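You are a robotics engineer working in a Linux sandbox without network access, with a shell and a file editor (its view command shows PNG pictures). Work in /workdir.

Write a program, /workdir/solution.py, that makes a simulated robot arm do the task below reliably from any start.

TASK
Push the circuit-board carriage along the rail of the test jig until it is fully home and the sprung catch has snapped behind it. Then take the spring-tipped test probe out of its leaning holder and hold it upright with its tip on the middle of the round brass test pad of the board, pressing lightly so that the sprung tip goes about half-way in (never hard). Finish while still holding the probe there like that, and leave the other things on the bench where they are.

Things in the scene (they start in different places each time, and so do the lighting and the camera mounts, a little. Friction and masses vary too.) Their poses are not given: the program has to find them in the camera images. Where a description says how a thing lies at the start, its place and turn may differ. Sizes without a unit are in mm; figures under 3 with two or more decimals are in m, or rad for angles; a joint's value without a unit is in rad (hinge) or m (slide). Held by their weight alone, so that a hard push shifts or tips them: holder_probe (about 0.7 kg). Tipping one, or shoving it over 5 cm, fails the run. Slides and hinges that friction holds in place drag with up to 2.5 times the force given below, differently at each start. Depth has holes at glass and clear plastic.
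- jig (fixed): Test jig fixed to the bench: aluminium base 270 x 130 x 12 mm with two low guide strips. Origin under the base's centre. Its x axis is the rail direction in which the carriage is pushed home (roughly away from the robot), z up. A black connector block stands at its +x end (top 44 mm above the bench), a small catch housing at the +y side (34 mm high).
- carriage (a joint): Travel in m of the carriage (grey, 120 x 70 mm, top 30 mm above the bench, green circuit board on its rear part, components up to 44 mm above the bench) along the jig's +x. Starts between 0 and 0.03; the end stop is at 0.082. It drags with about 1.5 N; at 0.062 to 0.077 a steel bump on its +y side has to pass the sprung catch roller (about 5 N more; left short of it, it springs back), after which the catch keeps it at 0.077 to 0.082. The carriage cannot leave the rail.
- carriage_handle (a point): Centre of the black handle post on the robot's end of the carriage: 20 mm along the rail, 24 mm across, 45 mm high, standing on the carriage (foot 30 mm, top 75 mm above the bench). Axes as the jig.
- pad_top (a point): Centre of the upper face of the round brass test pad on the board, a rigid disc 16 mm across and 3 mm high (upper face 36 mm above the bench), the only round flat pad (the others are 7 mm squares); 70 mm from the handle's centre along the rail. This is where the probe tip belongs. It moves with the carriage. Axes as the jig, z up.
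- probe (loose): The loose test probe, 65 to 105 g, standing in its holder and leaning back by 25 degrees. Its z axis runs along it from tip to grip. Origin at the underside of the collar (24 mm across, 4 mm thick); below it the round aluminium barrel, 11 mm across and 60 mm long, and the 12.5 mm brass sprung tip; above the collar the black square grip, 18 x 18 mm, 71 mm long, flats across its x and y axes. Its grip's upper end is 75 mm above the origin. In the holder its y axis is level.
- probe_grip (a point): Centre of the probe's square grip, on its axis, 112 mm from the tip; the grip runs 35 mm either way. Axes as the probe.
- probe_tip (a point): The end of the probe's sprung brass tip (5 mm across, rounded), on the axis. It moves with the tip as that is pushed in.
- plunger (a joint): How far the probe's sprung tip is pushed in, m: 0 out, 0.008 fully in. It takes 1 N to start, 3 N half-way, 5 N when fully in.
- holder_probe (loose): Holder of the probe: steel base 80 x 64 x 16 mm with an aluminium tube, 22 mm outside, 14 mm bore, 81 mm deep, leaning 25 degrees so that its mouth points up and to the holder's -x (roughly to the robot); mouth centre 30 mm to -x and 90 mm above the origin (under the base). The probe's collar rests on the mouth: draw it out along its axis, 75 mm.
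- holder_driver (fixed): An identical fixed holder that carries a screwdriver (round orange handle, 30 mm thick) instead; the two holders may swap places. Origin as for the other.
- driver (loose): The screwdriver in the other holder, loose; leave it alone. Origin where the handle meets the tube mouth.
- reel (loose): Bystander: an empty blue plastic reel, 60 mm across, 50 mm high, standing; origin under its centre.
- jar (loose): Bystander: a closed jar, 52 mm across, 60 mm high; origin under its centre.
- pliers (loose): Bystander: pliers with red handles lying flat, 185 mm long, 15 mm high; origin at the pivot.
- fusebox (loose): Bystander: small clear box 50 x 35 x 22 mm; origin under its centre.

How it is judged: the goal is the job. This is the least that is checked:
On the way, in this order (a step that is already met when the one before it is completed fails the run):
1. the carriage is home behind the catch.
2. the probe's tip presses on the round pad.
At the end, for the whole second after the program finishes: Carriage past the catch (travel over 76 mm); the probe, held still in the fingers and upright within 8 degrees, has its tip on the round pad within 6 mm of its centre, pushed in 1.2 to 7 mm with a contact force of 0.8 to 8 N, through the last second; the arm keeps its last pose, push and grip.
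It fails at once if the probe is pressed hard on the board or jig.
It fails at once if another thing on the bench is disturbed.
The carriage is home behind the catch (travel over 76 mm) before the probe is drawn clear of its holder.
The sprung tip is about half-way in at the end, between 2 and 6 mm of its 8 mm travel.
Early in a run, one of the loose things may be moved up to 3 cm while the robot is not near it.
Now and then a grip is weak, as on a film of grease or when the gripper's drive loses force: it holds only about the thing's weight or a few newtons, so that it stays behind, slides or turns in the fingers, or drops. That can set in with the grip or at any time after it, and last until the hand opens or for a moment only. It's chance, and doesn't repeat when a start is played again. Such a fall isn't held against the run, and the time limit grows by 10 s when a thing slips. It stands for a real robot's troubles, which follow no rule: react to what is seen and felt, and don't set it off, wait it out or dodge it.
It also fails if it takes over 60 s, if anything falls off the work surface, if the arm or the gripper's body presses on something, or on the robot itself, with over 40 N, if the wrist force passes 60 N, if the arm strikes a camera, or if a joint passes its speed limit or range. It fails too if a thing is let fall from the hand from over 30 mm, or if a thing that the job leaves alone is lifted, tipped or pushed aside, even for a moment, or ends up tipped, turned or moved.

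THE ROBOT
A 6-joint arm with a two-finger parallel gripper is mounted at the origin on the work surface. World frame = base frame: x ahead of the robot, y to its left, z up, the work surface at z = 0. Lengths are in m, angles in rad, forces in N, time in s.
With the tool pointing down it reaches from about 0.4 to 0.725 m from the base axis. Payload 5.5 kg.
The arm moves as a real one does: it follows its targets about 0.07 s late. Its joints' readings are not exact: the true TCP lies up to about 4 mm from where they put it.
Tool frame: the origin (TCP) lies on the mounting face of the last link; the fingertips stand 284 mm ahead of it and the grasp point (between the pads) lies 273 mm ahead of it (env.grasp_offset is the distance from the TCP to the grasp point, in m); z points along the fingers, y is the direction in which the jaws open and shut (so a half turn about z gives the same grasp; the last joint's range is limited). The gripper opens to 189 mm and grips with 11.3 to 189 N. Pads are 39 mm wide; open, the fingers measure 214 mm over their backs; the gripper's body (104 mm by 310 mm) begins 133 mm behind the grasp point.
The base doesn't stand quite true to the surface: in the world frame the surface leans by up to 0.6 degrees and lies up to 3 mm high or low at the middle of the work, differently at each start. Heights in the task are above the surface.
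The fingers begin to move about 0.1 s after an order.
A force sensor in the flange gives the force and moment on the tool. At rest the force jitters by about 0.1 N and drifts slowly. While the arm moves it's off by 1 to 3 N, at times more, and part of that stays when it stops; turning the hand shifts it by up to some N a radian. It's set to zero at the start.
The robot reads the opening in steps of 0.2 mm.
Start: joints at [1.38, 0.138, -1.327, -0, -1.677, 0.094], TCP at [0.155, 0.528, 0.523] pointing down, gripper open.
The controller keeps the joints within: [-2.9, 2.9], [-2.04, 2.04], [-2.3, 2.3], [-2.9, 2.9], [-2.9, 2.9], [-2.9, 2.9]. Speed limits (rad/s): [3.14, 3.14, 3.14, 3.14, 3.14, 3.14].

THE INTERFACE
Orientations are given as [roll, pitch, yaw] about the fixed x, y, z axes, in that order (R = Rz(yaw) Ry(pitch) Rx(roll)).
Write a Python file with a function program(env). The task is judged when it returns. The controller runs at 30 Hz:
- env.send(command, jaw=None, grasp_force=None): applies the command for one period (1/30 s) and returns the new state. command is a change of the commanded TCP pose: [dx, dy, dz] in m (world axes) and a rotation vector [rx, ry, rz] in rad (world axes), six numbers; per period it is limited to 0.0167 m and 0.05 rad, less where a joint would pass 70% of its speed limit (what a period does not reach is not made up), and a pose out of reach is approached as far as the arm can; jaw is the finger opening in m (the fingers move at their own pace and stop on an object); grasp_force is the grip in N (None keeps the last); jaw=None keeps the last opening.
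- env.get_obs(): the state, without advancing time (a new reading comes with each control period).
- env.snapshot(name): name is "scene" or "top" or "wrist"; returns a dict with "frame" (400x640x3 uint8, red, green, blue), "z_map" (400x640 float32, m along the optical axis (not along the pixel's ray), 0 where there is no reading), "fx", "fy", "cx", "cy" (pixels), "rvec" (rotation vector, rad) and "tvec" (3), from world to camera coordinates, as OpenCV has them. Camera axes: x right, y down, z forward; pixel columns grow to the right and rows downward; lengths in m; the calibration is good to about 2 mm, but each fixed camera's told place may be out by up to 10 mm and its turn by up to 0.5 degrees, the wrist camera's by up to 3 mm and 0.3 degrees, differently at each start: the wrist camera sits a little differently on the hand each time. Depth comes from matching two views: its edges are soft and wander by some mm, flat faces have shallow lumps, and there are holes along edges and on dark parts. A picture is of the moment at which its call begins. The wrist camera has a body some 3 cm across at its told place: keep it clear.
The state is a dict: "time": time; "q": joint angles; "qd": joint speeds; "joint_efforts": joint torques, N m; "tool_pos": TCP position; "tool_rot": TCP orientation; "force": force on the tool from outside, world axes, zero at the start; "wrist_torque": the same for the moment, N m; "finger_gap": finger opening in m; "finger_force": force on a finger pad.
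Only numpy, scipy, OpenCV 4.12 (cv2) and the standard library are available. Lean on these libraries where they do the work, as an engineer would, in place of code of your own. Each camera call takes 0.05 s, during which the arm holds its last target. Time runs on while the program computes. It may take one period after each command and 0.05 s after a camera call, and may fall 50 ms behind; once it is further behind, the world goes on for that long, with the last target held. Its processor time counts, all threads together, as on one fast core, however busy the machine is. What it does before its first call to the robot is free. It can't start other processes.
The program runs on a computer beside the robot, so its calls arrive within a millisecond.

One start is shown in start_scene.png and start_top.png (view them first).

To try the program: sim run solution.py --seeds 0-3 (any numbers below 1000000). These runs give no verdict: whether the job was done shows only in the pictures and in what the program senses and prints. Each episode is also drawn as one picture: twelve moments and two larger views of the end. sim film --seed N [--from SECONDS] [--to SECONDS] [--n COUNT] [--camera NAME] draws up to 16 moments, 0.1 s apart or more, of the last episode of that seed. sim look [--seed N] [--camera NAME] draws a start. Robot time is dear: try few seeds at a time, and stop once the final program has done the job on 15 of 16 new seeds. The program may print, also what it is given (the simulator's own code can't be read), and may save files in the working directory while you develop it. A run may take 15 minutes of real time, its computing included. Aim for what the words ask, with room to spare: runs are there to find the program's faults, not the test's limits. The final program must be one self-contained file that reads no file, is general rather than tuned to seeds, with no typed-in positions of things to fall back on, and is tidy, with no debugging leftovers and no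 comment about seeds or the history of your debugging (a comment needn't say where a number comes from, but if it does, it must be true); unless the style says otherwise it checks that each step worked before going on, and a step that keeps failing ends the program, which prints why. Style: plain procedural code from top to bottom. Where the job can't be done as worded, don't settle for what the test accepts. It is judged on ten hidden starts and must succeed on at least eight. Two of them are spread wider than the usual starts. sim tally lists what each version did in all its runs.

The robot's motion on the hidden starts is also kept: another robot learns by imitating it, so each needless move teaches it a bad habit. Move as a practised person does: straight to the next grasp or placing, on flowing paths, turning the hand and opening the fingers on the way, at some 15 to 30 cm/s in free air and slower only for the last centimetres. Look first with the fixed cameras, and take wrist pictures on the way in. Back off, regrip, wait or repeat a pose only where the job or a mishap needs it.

View /workdir/start_scene.png

View /workdir/start_top.png

```bash
cd /workdir; ls -la; sim --help; sim run --help; sim look --help; sim film --help; nproc; python3 -V
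```

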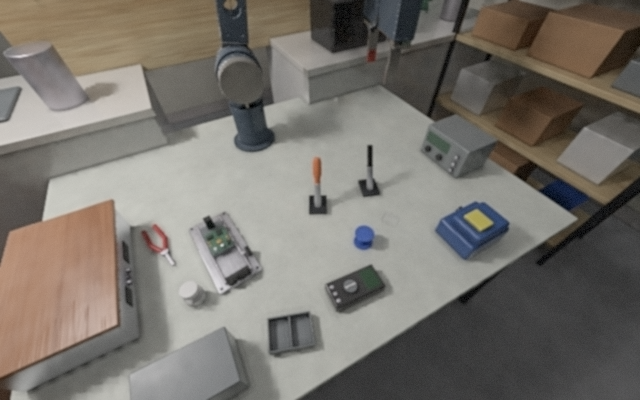

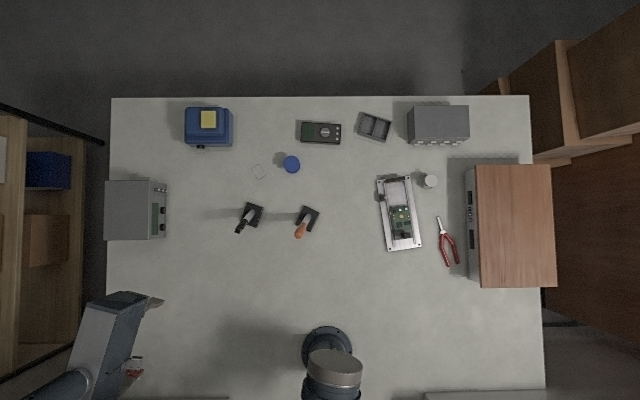

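```text
total 664
drwxr-xr-x  3 agent agent   4096 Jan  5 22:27 .
drwxr-xr-x 23 root  root    4096 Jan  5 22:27 ..
drwxr-xr-x  2 agent agent   4096 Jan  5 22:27 pics
-rw-r--r--  1 agent agent 333883 Jan  1  1970 start_scene.png
-rw-r--r--  1 agent agent 327869 Jan  1  1970 start_top.png
usage: sim [-h] {run,look,film,tally} ...

positional arguments:
  {run,look,film,tally}

options:
  -h, --help            show this help message and exit
usage: sim run [-h] [--seeds SEEDS] [--film] program

positional arguments:
  program

options:
  -h, --help     show this help message and exit
  --seeds SEEDS
  --film
usage: sim look [-h] [--seed SEED] [--camera CAMERA]

options:
  -h, --help       show this help message and exit
  --seed SEED
  --camera CAMERA
usage: sim film [-h] [--seed SEED] [--from START] [--to STOP] [--n N]
                [--camera CAMERA]

options:
  -h, --help       show this help message and exit
  --seed SEED
  --from START
  --to STOP
  --n N
  --camera CAMERA
4
Python 3.13.15
```

```bash
cd /workdir; for s in 1 2 3 4 5 6; do sim look --seed $s --camera top; done; sim look --seed 0 --camera wrist; ls pics; sim tally; python3 -c "import matplotlib; print(matplotlib.__version__)"; pip list 2>/dev/null
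```

```text
picture: /workdir/pics/look_1.png
picture: /workdir/pics/look_2.png
picture: /workdir/pics/look_3.png
picture: /workdir/pics/look_4.png
picture: /workdir/pics/look_5.png
picture: /workdir/pics/look_6.png
picture: /workdir/pics/look_7.png
look_1.png
look_2.png
look_3.png
look_4.png
look_5.png
look_6.png
look_7.png
no runs yet
Traceback (most recent call last):
  File "<string>", line 1, in <module>
    import matplotlib; print(matplotlib.__version__)
    ^^^^^^^^^^^^^^^^^
ModuleNotFoundError: No module named 'matplotlib'
```

```bash
cd /workdir; python3 -c "
import cv2,numpy as np
im=[cv2.imread(f'pics/look_{i}.png') for i in range(1,8)]
print([i.shape for i in im])
cv2.imwrite('m.png',np.vstack([np.hstack(im[0:2]),np.hstack(im[2:4]),np.hstack(im[4:6])]))"
```

View /workdir/m.png

View /workdir/pics/look_7.png

```text
[(400, 640, 3), (400, 640, 3), (400, 640, 3), (400, 640, 3), (400, 640, 3), (400, 640, 3), (400, 640, 3)]
```

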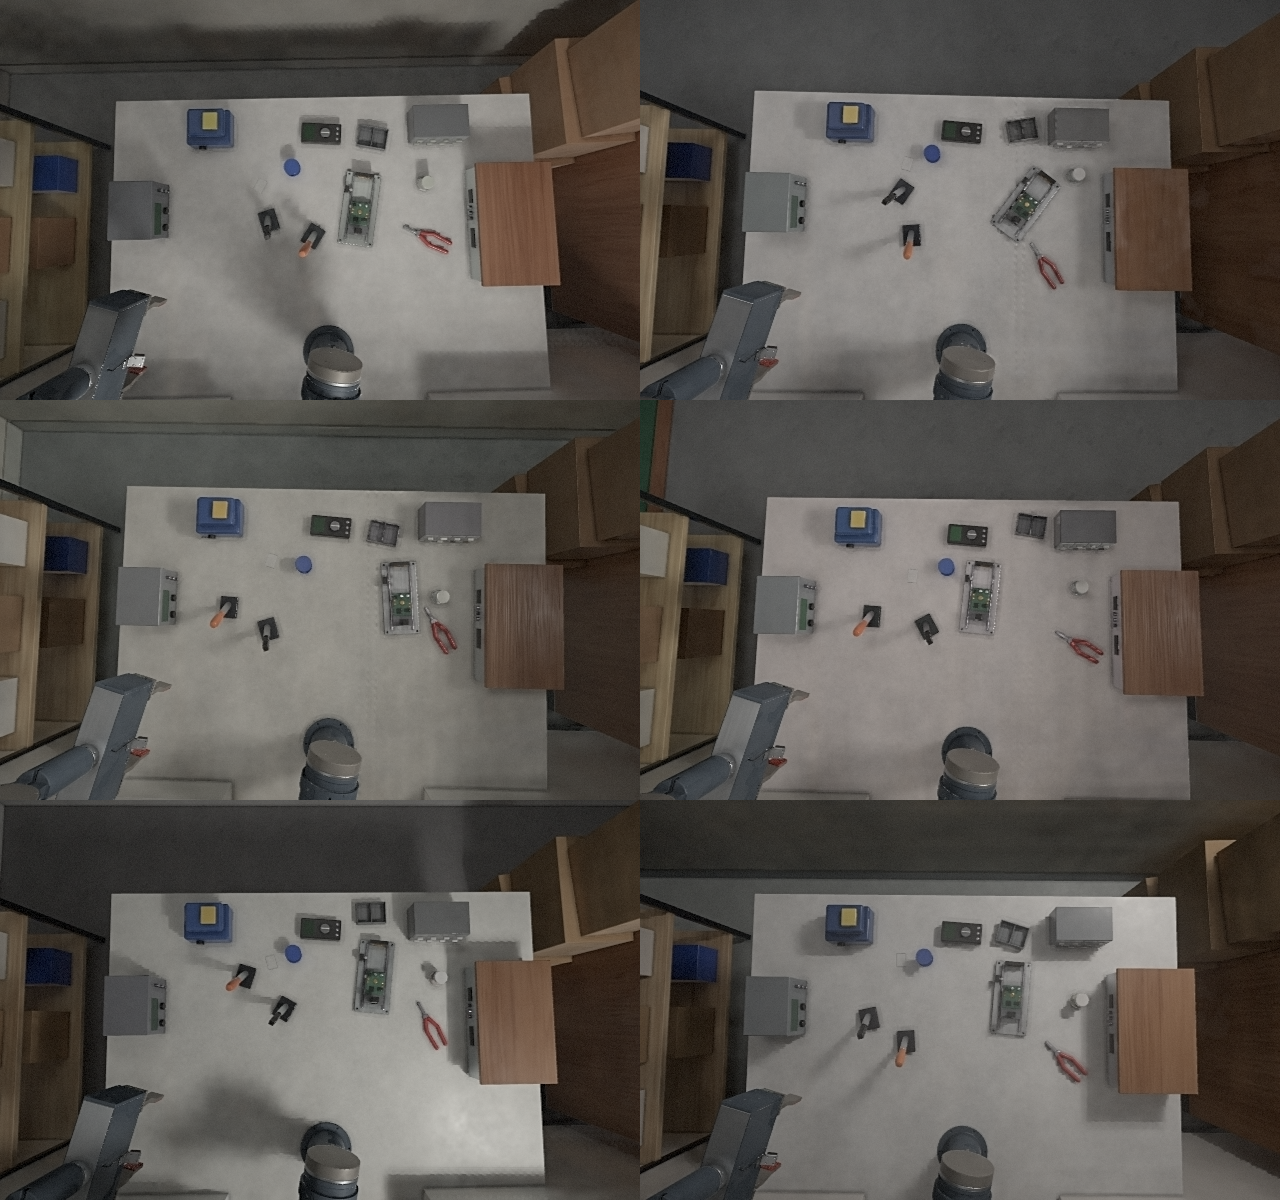

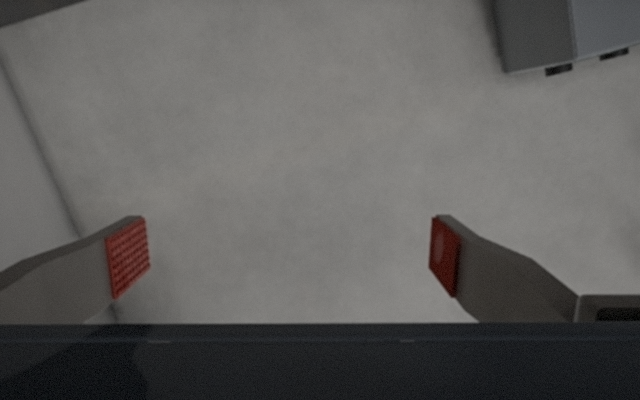

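```bash
cd /workdir; mkdir -p data; cat > dump.py <<'E'
import numpy as np, pickle, os, cv2, hashlib
def program(env):
    o=env.get_obs()
    d={n:env.snapshot(n) for n in ("top","scene","wrist")}
    d['obs']=o
    h=hashlib.md5(d['top']['tvec'].tobytes() if hasattr(d['top']['tvec'],'tobytes') else str(d['top']['tvec']).encode()).hexdigest()[:6]
    pickle.dump(d,open(f'/workdir/data/start_{h}.pkl','wb'))
    print(h,o,env.grasp_offset,[a for a in dir(env) if a[0]!='_'])
    for n in ("top","scene","wrist"):
        s=d[n];R=cv2.Rodrigues(np.array(s['rvec'],float))[0]
        print(n,s['fx'],s['fy'],s['cx'],s['cy'],-R.T@np.array(s['tvec']),R.round(3).tolist())
E
sim run dump.py --seeds 0-5
```

```text
seed 0: ran (1.45 s)
  peaks (forces smoothed over 0.04 s; joint_speed as a share of its limit): {'wrist_N': 0.09, 'joint_speed': 0.0}
  printed:
    a7efbd {'time': 0.0, 'q': array([ 1.37958391e+00,  1.37982753e-01, -1.32777687e+00,  1.16812361e-04,
           -1.67669652e+00,  9.35572579e-02]), 'qd': array([ 0.00059936, -0.00056421, -0.00167591, -0.0012755 , -0.00147002,
           -0.00041929]), 'joint_efforts': array([ 7.04890793e-03, -5.39727879e+01,  4.96990564e+01, -3.39093900e+00,
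           -7.67003877e-02,  2.12368273e-02]), 'tool_pos': array([0.15450544, 0.52792509, 0.52244601]), 'tool_rot': array([-3.14155766e+00,  8.70566577e-04,  1.28603897e+00]), 'force': array([0., 0., 0.]), 'wrist_torque': array([-5.97932999e-05, -8.41310832e-04,  5.08917672e-04]), 'finger_force': 0.0, 'finger_gap': 0.188496} 0.2729 ['MotionError', 'get_obs', 'grasp_offset', 'send', 'snapshot']
    top 335.50190383137596 335.50190383137596 321.6855163779608 196.43462948689023 [0.47797276 0.00250812 1.24067737] [[-0.01, -1.0, -0.004], [-0.998, 0.01, -0.069], [0.069, 0.003, -0.998]]
    scene 269.8193240998458 269.8193240998458 317.2844047797908 202.61637799005595 [ 1.01167594 -0.23004809  0.74274317] [[0.458, 0.889, 0.01], [0.688, -0.347, -0.638], [-0.563, 0.299, -0.77]]
    wrist 379.5708930231477 379.5708930231477 316.78600146099944 202.89530525013467 [0.19577934 0.59811436 0.48309842] [[0.96, -0.28, 0.0], [-0.273, -0.935, 0.225], [-0.063, -0.216, -0.974]]
seed 1: ran (1.45 s)
  peaks (forces smoothed over 0.04 s; joint_speed as a share of its limit): {'wrist_N': 0.07, 'joint_speed': 0.0}
  printed:
    b56a74 {'time': 0.0, 'q': array([ 1.37960812e+00,  1.37997907e-01, -1.32780570e+00,  9.98186436e-05,
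           -1.67669474e+00,  9.36100399e-02]), 'qd': array([-2.19360944e-04,  3.23546642e-04, -1.25831495e-03,  7.58344264e-05,
            1.95360837e-03,  1.73103025e-03]), 'joint_efforts': array([-4.08693707e-01, -5.35591965e+01,  4.97827767e+01, -2.70500342e+00,
            5.46662647e-02,  4.94681766e-02]), 'tool_pos': array([0.15449578, 0.52792789, 0.52242447]), 'tool_rot': array([-3.14157848e+00,  9.11002418e-04,  1.28600859e+00]), 'force': array([0., 0., 0.]), 'wrist_torque': array([0.00975127, 0.00650047, 0.00367439]), 'finger_force': 0.0, 'finger_gap': 0.188496} 0.2729 ['MotionError', 'get_obs', 'grasp_offset', 'send', 'snapshot']
    top 335.50190383137596 335.50190383137596 321.6855163779608 196.43462948689023 [0.46571097 0.02218502 1.25652433] [[-0.02, -1.0, -0.004], [-0.997, 0.02, -0.071], [0.071, 0.003, -0.997]]
    scene 269.8193240998458 269.8193240998458 317.2844047797908 202.61637799005595 [ 1.02183662 -0.24577445  0.69541321] [[0.495, 0.869, 0.004], [0.646, -0.365, -0.67], [-0.581, 0.335, -0.742]]
    wrist 379.5708930231477 379.5708930231477 316.78600146099944 202.89530525013467 [0.19577816 0.59811286 0.48309659] [[0.96, -0.28, 0.0], [-0.273, -0.935, 0.225], [-0.063, -0.216, -0.974]]
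seed 2: ran (1.45 s)
  peaks (forces smoothed over 0.04 s; joint_speed as a share of its limit): {'wrist_N': 0.06, 'joint_speed': 0.0}
  printed:
    9aec8b {'time': 0.0, 'q': array([ 1.37962963e+00,  1.37990723e-01, -1.32779160e+00,  1.14377389e-04,
           -1.67671167e+00,  9.36258477e-02]), 'qd': array([-0.00036045, -0.00076627,  0.00094466,  0.00033231,  0.00124234,
           -0.00114083]), 'joint_efforts': array([ 1.09778751e-01, -7.07206172e+01,  4.42062116e+01, -3.37230612e+00,
           -8.83881959e-02, -3.82207212e-02]), 'tool_pos': array([0.15448115, 0.52792896, 0.52243449]), 'tool_rot': array([-3.14156367e+00,  9.08018478e-04,  1.28601584e+00]), 'force': array([0., 0., 0.]), 'wrist_torque': array([-0.00014969,  0.00141665,  0.00106828]), 'finger_force': 0.0, 'finger_gap': 0.188496} 0.2729 ['MotionError', 'get_obs', 'grasp_offset', 'send', 'snapshot']
    top 335.50190383137596 335.50190383137596 321.6855163779608 196.43462948689023 [0.46801547 0.02775944 1.26508359] [[0.014, -1.0, 0.018], [-0.997, -0.015, -0.078], [0.078, -0.017, -0.997]]
    scene 269.8193240998458 269.8193240998458 317.2844047797908 202.61637799005595 [ 1.02829585 -0.22154389  0.72192438] [[0.441, 0.897, -0.004], [0.69, -0.342, -0.638], [-0.574, 0.279, -0.77]]
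    wrist 379.5708930231477 379.5708930231477 316.78600146099944 202.89530525013467 [0.19579276 0.59811196 0.48310343] [[0.96, -0.28, 0.0], [-0.273, -0.935, 0.225], [-0.063, -0.216, -0.974]]
seed 3: ran (1.45 s)
  peaks (forces smoothed over 0.04 s; joint_speed as a share of its limit): {'wrist_N': 0.06, 'joint_speed': 0.0}
  printed:
    2f3b6a {'time': 0.0, 'q': array([ 1.37960583e+00,  1.37986547e-01, -1.32781188e+00,  1.08564466e-04,
           -1.67666456e+00,  9.35994101e-02]), 'qd': array([-0.00083568,  0.0008076 ,  0.00022572,  0.00083415, -0.00049288,
           -0.00105061]), 'joint_efforts': array([ 5.24396243e-01, -7.06204444e+01,  4.96892089e+01, -3.20303673e+00,
           -4.07087140e-02, -7.59715069e-03]), 'tool_pos': array([0.1544958 , 0.5279302 , 0.52242707]), 'tool_rot': array([-3.14156650e+00,  8.76617248e-04,  1.28601785e+00]), 'force': array([0., 0., 0.]), 'wrist_torque': array([-0.00767663,  0.00120237,  0.00585209]), 'finger_force': 0.0, 'finger_gap': 0.188496} 0.2729 ['MotionError', 'get_obs', 'grasp_offset', 'send', 'snapshot']
    top 335.50190383137596 335.50190383137596 321.6855163779608 196.43462948689023 [0.47025775 0.01635031 1.26272945] [[0.024, -1.0, -0.009], [-0.998, -0.023, -0.055], [0.054, 0.011, -0.998]]
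    scene 269.8193240998458 269.8193240998458 317.2844047797908 202.61637799005595 [ 1.02289446 -0.23315591  0.72657104] [[0.455, 0.891, 0.002], [0.69, -0.351, -0.633], [-0.563, 0.289, -0.775]]
    wrist 379.5708930231477 379.5708930231477 316.78600146099944 202.89530525013467 [0.19578713 0.59811012 0.48310388] [[0.96, -0.28, 0.0], [-0.273, -0.935, 0.225], [-0.063, -0.216, -0.974]]
seed 4: ran (1.45 s)
  peaks (forces smoothed over 0.04 s; joint_speed as a share of its limit): {'wrist_N': 0.05, 'joint_speed': 0.0}
  printed:
    6755d7 {'time': 0.0, 'q': array([ 1.37961148e+00,  1.37986945e-01, -1.32779868e+00,  1.30395827e-04,
           -1.67669085e+00,  9.35980422e-02]), 'qd': array([ 2.42540162e-05,  4.13061799e-04, -8.56500069e-04, -7.71711426e-04,
           -3.38917152e-04,  5.49002934e-04]), 'joint_efforts': array([-2.93859282e-01, -6.99852412e+01,  4.97492884e+01, -2.66767743e+00,
           -3.96113416e-02, -2.90867854e-02]), 'tool_pos': array([0.15448816, 0.52792895, 0.52243202]), 'tool_rot': array([-3.14154615e+00,  8.92076250e-04,  1.28602719e+00]), 'force': array([0., 0., 0.]), 'wrist_torque': array([ 0.00136178, -0.00254697,  0.01191858]), 'finger_force': 0.0, 'finger_gap': 0.188496} 0.2729 ['MotionError', 'get_obs', 'grasp_offset', 'send', 'snapshot']
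    top 335.50190383137596 335.50190383137596 321.6855163779608 196.43462948689023 [0.46458308 0.010035   1.26109027] [[0.009, -1.0, -0.014], [-0.997, -0.008, -0.077], [0.077, 0.015, -0.997]]
    scene 269.8193240998458 269.8193240998458 317.2844047797908 202.61637799005595 [ 1.03152199 -0.20591127  0.72849514] [[0.448, 0.894, -0.013], [0.662, -0.341, -0.668], [-0.601, 0.291, -0.744]]
    wrist 379.5708930231477 379.5708930231477 316.78600146099944 202.89530525013467 [0.19577589 0.59810997 0.48310341] [[0.96, -0.28, 0.0], [-0.273, -0.935, 0.225], [-0.063, -0.216, -0.974]]
seed 5: ran (1.45 s)
  peaks (forces smoothed over 0.04 s; joint_speed as a share of its limit): {'wrist_N': 0.05, 'joint_speed': 0.0}
  printed:
    d3be62 {'time': 0.0, 'q': array([ 1.37961297e+00,  1.37970279e-01, -1.32780229e+00,  8.27344609e-05,
           -1.67668152e+00,  9.35729694e-02]), 'qd': array([ 2.65137924e-04,  1.66612409e-03, -6.51655470e-04, -2.01086401e-03,
           -3.15393861e-04, -7.98990717e-05]), 'joint_efforts': array([-5.80525485e-03, -7.09542547e+01,  4.96074236e+01, -3.35469046e+00,
           -1.63621873e-01,  2.48137813e-02]), 'tool_pos': array([0.15449577, 0.52792465, 0.52244238]), 'tool_rot': array([-3.14159122e+00,  8.65360213e-04,  1.28604871e+00]), 'force': array([0., 0., 0.]), 'wrist_torque': array([-0.01147033, -0.00403424, -0.00097858]), 'finger_force': 0.0, 'finger_gap': 0.188496} 0.2729 ['MotionError', 'get_obs', 'grasp_offset', 'send', 'snapshot']
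    top 335.50190383137596 335.50190383137596 321.6855163779608 196.43462948689023 [0.46756518 0.02132697 1.24564935] [[-0.019, -1.0, 0.009], [-0.998, 0.018, -0.065], [0.065, -0.01, -0.998]]
    scene 269.8193240998458 269.8193240998458 317.2844047797908 202.61637799005595 [ 1.01991671 -0.24180799  0.72256139] [[0.465, 0.885, 0.018], [0.682, -0.345, -0.645], [-0.565, 0.312, -0.764]]
    wrist 379.5708930231477 379.5708930231477 316.78600146099944 202.89530525013467 [0.19579072 0.59811303 0.48310452] [[0.96, -0.28, 0.0], [-0.273, -0.935, 0.225], [-0.063, -0.216, -0.974]]
6 run
```

```bash
cd /workdir; i=0; for h in a7efbd b56a74 9aec8b 2f3b6a 6755d7 d3be62; do mv data/start_$h.pkl data/start_$i.pkl; i=$((i+1)); done
cat > util.py <<'E'
import numpy as np, cv2, pickle
from scipy.spatial.transform import Rotation as Rot
def cam(s):
    R=cv2.Rodrigues(np.array(s['rvec'],float))[0]; return R,-R.T@np.array(s['tvec'])
def cloud(s):
    R,c=cam(s); v,u=np.mgrid[:400,:640]; z=s['z_map']
    return np.stack([(u-s['cx'])/s['fx']*z,(v-s['cy'])/s['fy']*z,z],-1)@R+c
def hcol(s,lo=-.01,hi=.17):
    P=cloud(s); im=cv2.applyColorMap(np.clip((P[...,2]-lo)/(hi-lo)*255,0,255).astype(np.uint8),cv2.COLORMAP_TURBO); im[s['z_map']==0]=255; return im
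E
python3 -c "
from util import *
rows=[]
for i in (0,2):
  d=pickle.load(open(f'data/start_{i}.pkl','rb'))
  for n,sl in (('top',np.s_[140:280,190:470]),('scene',np.s_[140:310,150:430])):
    s=d[n]; rows.append(cv2.resize(np.hstack([s['frame'][...,::-1][sl],hcol(s)[sl]]),None,fx=3,fy=3,interpolation=0))
cv2.imwrite('m.png',np.vstack(rows))
o=d['obs'];T=Rot.from_euler('xyz',o['tool_rot']).as_matrix();R,c=cam(d['wrist']);print(T.T@(c-o['tool_pos']),(R@T).round(3))
"
```

View /workdir/m.png

```bash
cd /workdir; ls pics; sim film --seed 0 --n 2
```

```text
[0.07899831 0.01993116 0.03925876] [[ 0.     1.    -0.   ]
 [-0.975  0.    -0.224]
 [-0.224  0.     0.975]]
```

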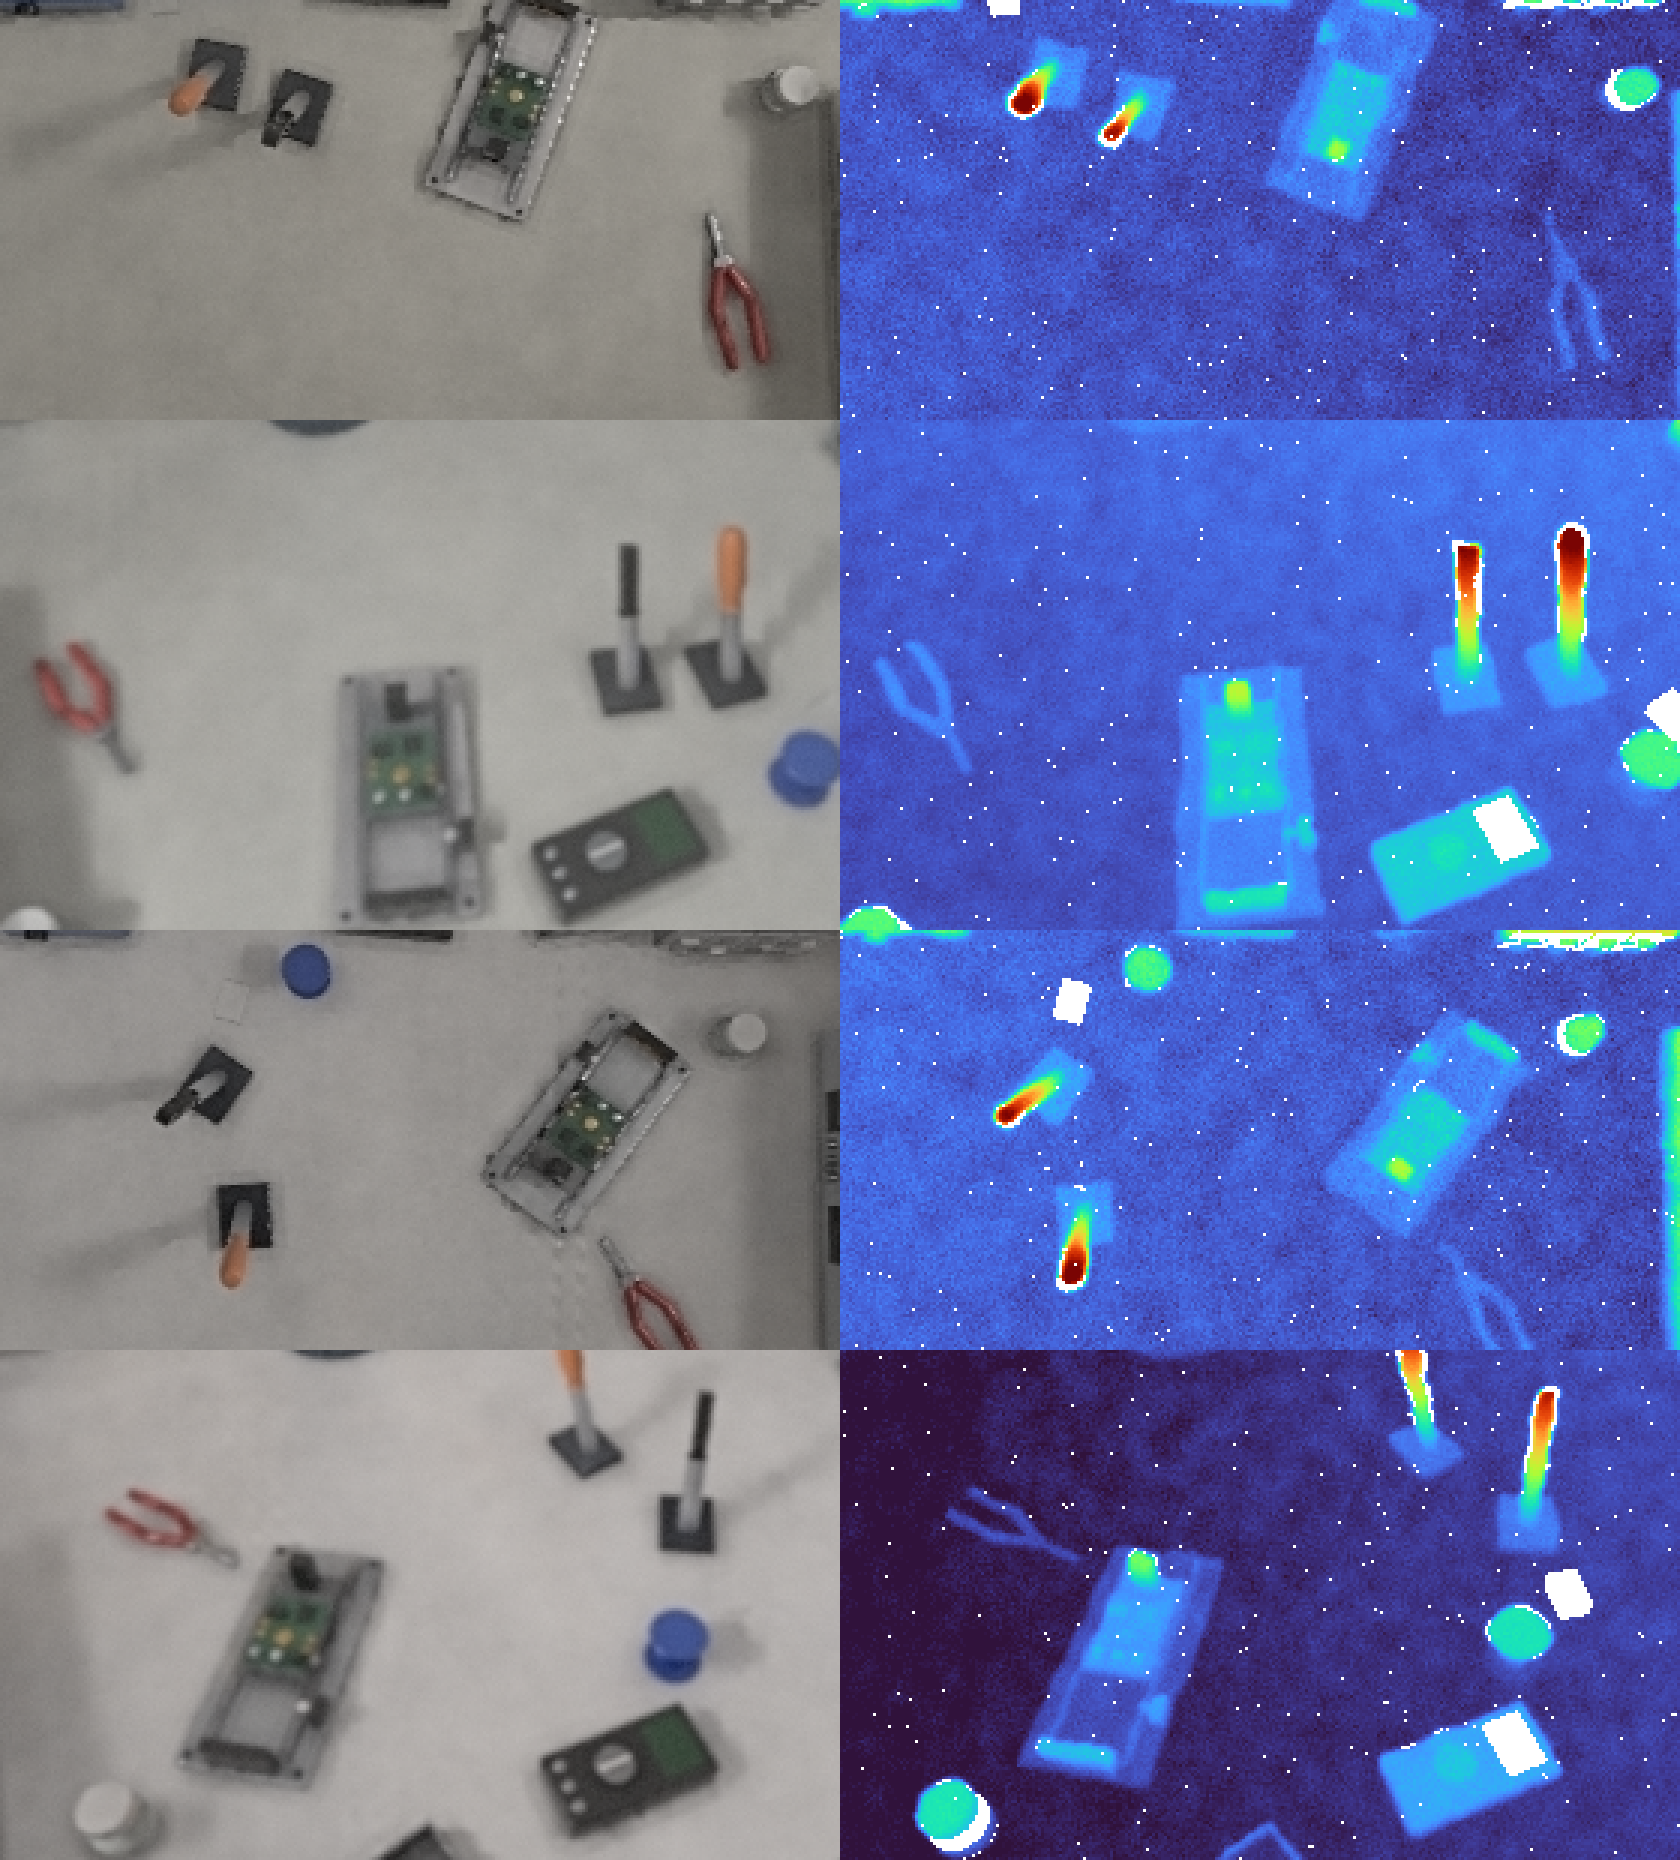

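```text
look_1.png
look_2.png
look_3.png
look_4.png
look_5.png
look_6.png
look_7.png
picture: /workdir/pics/part_0_0.png
```

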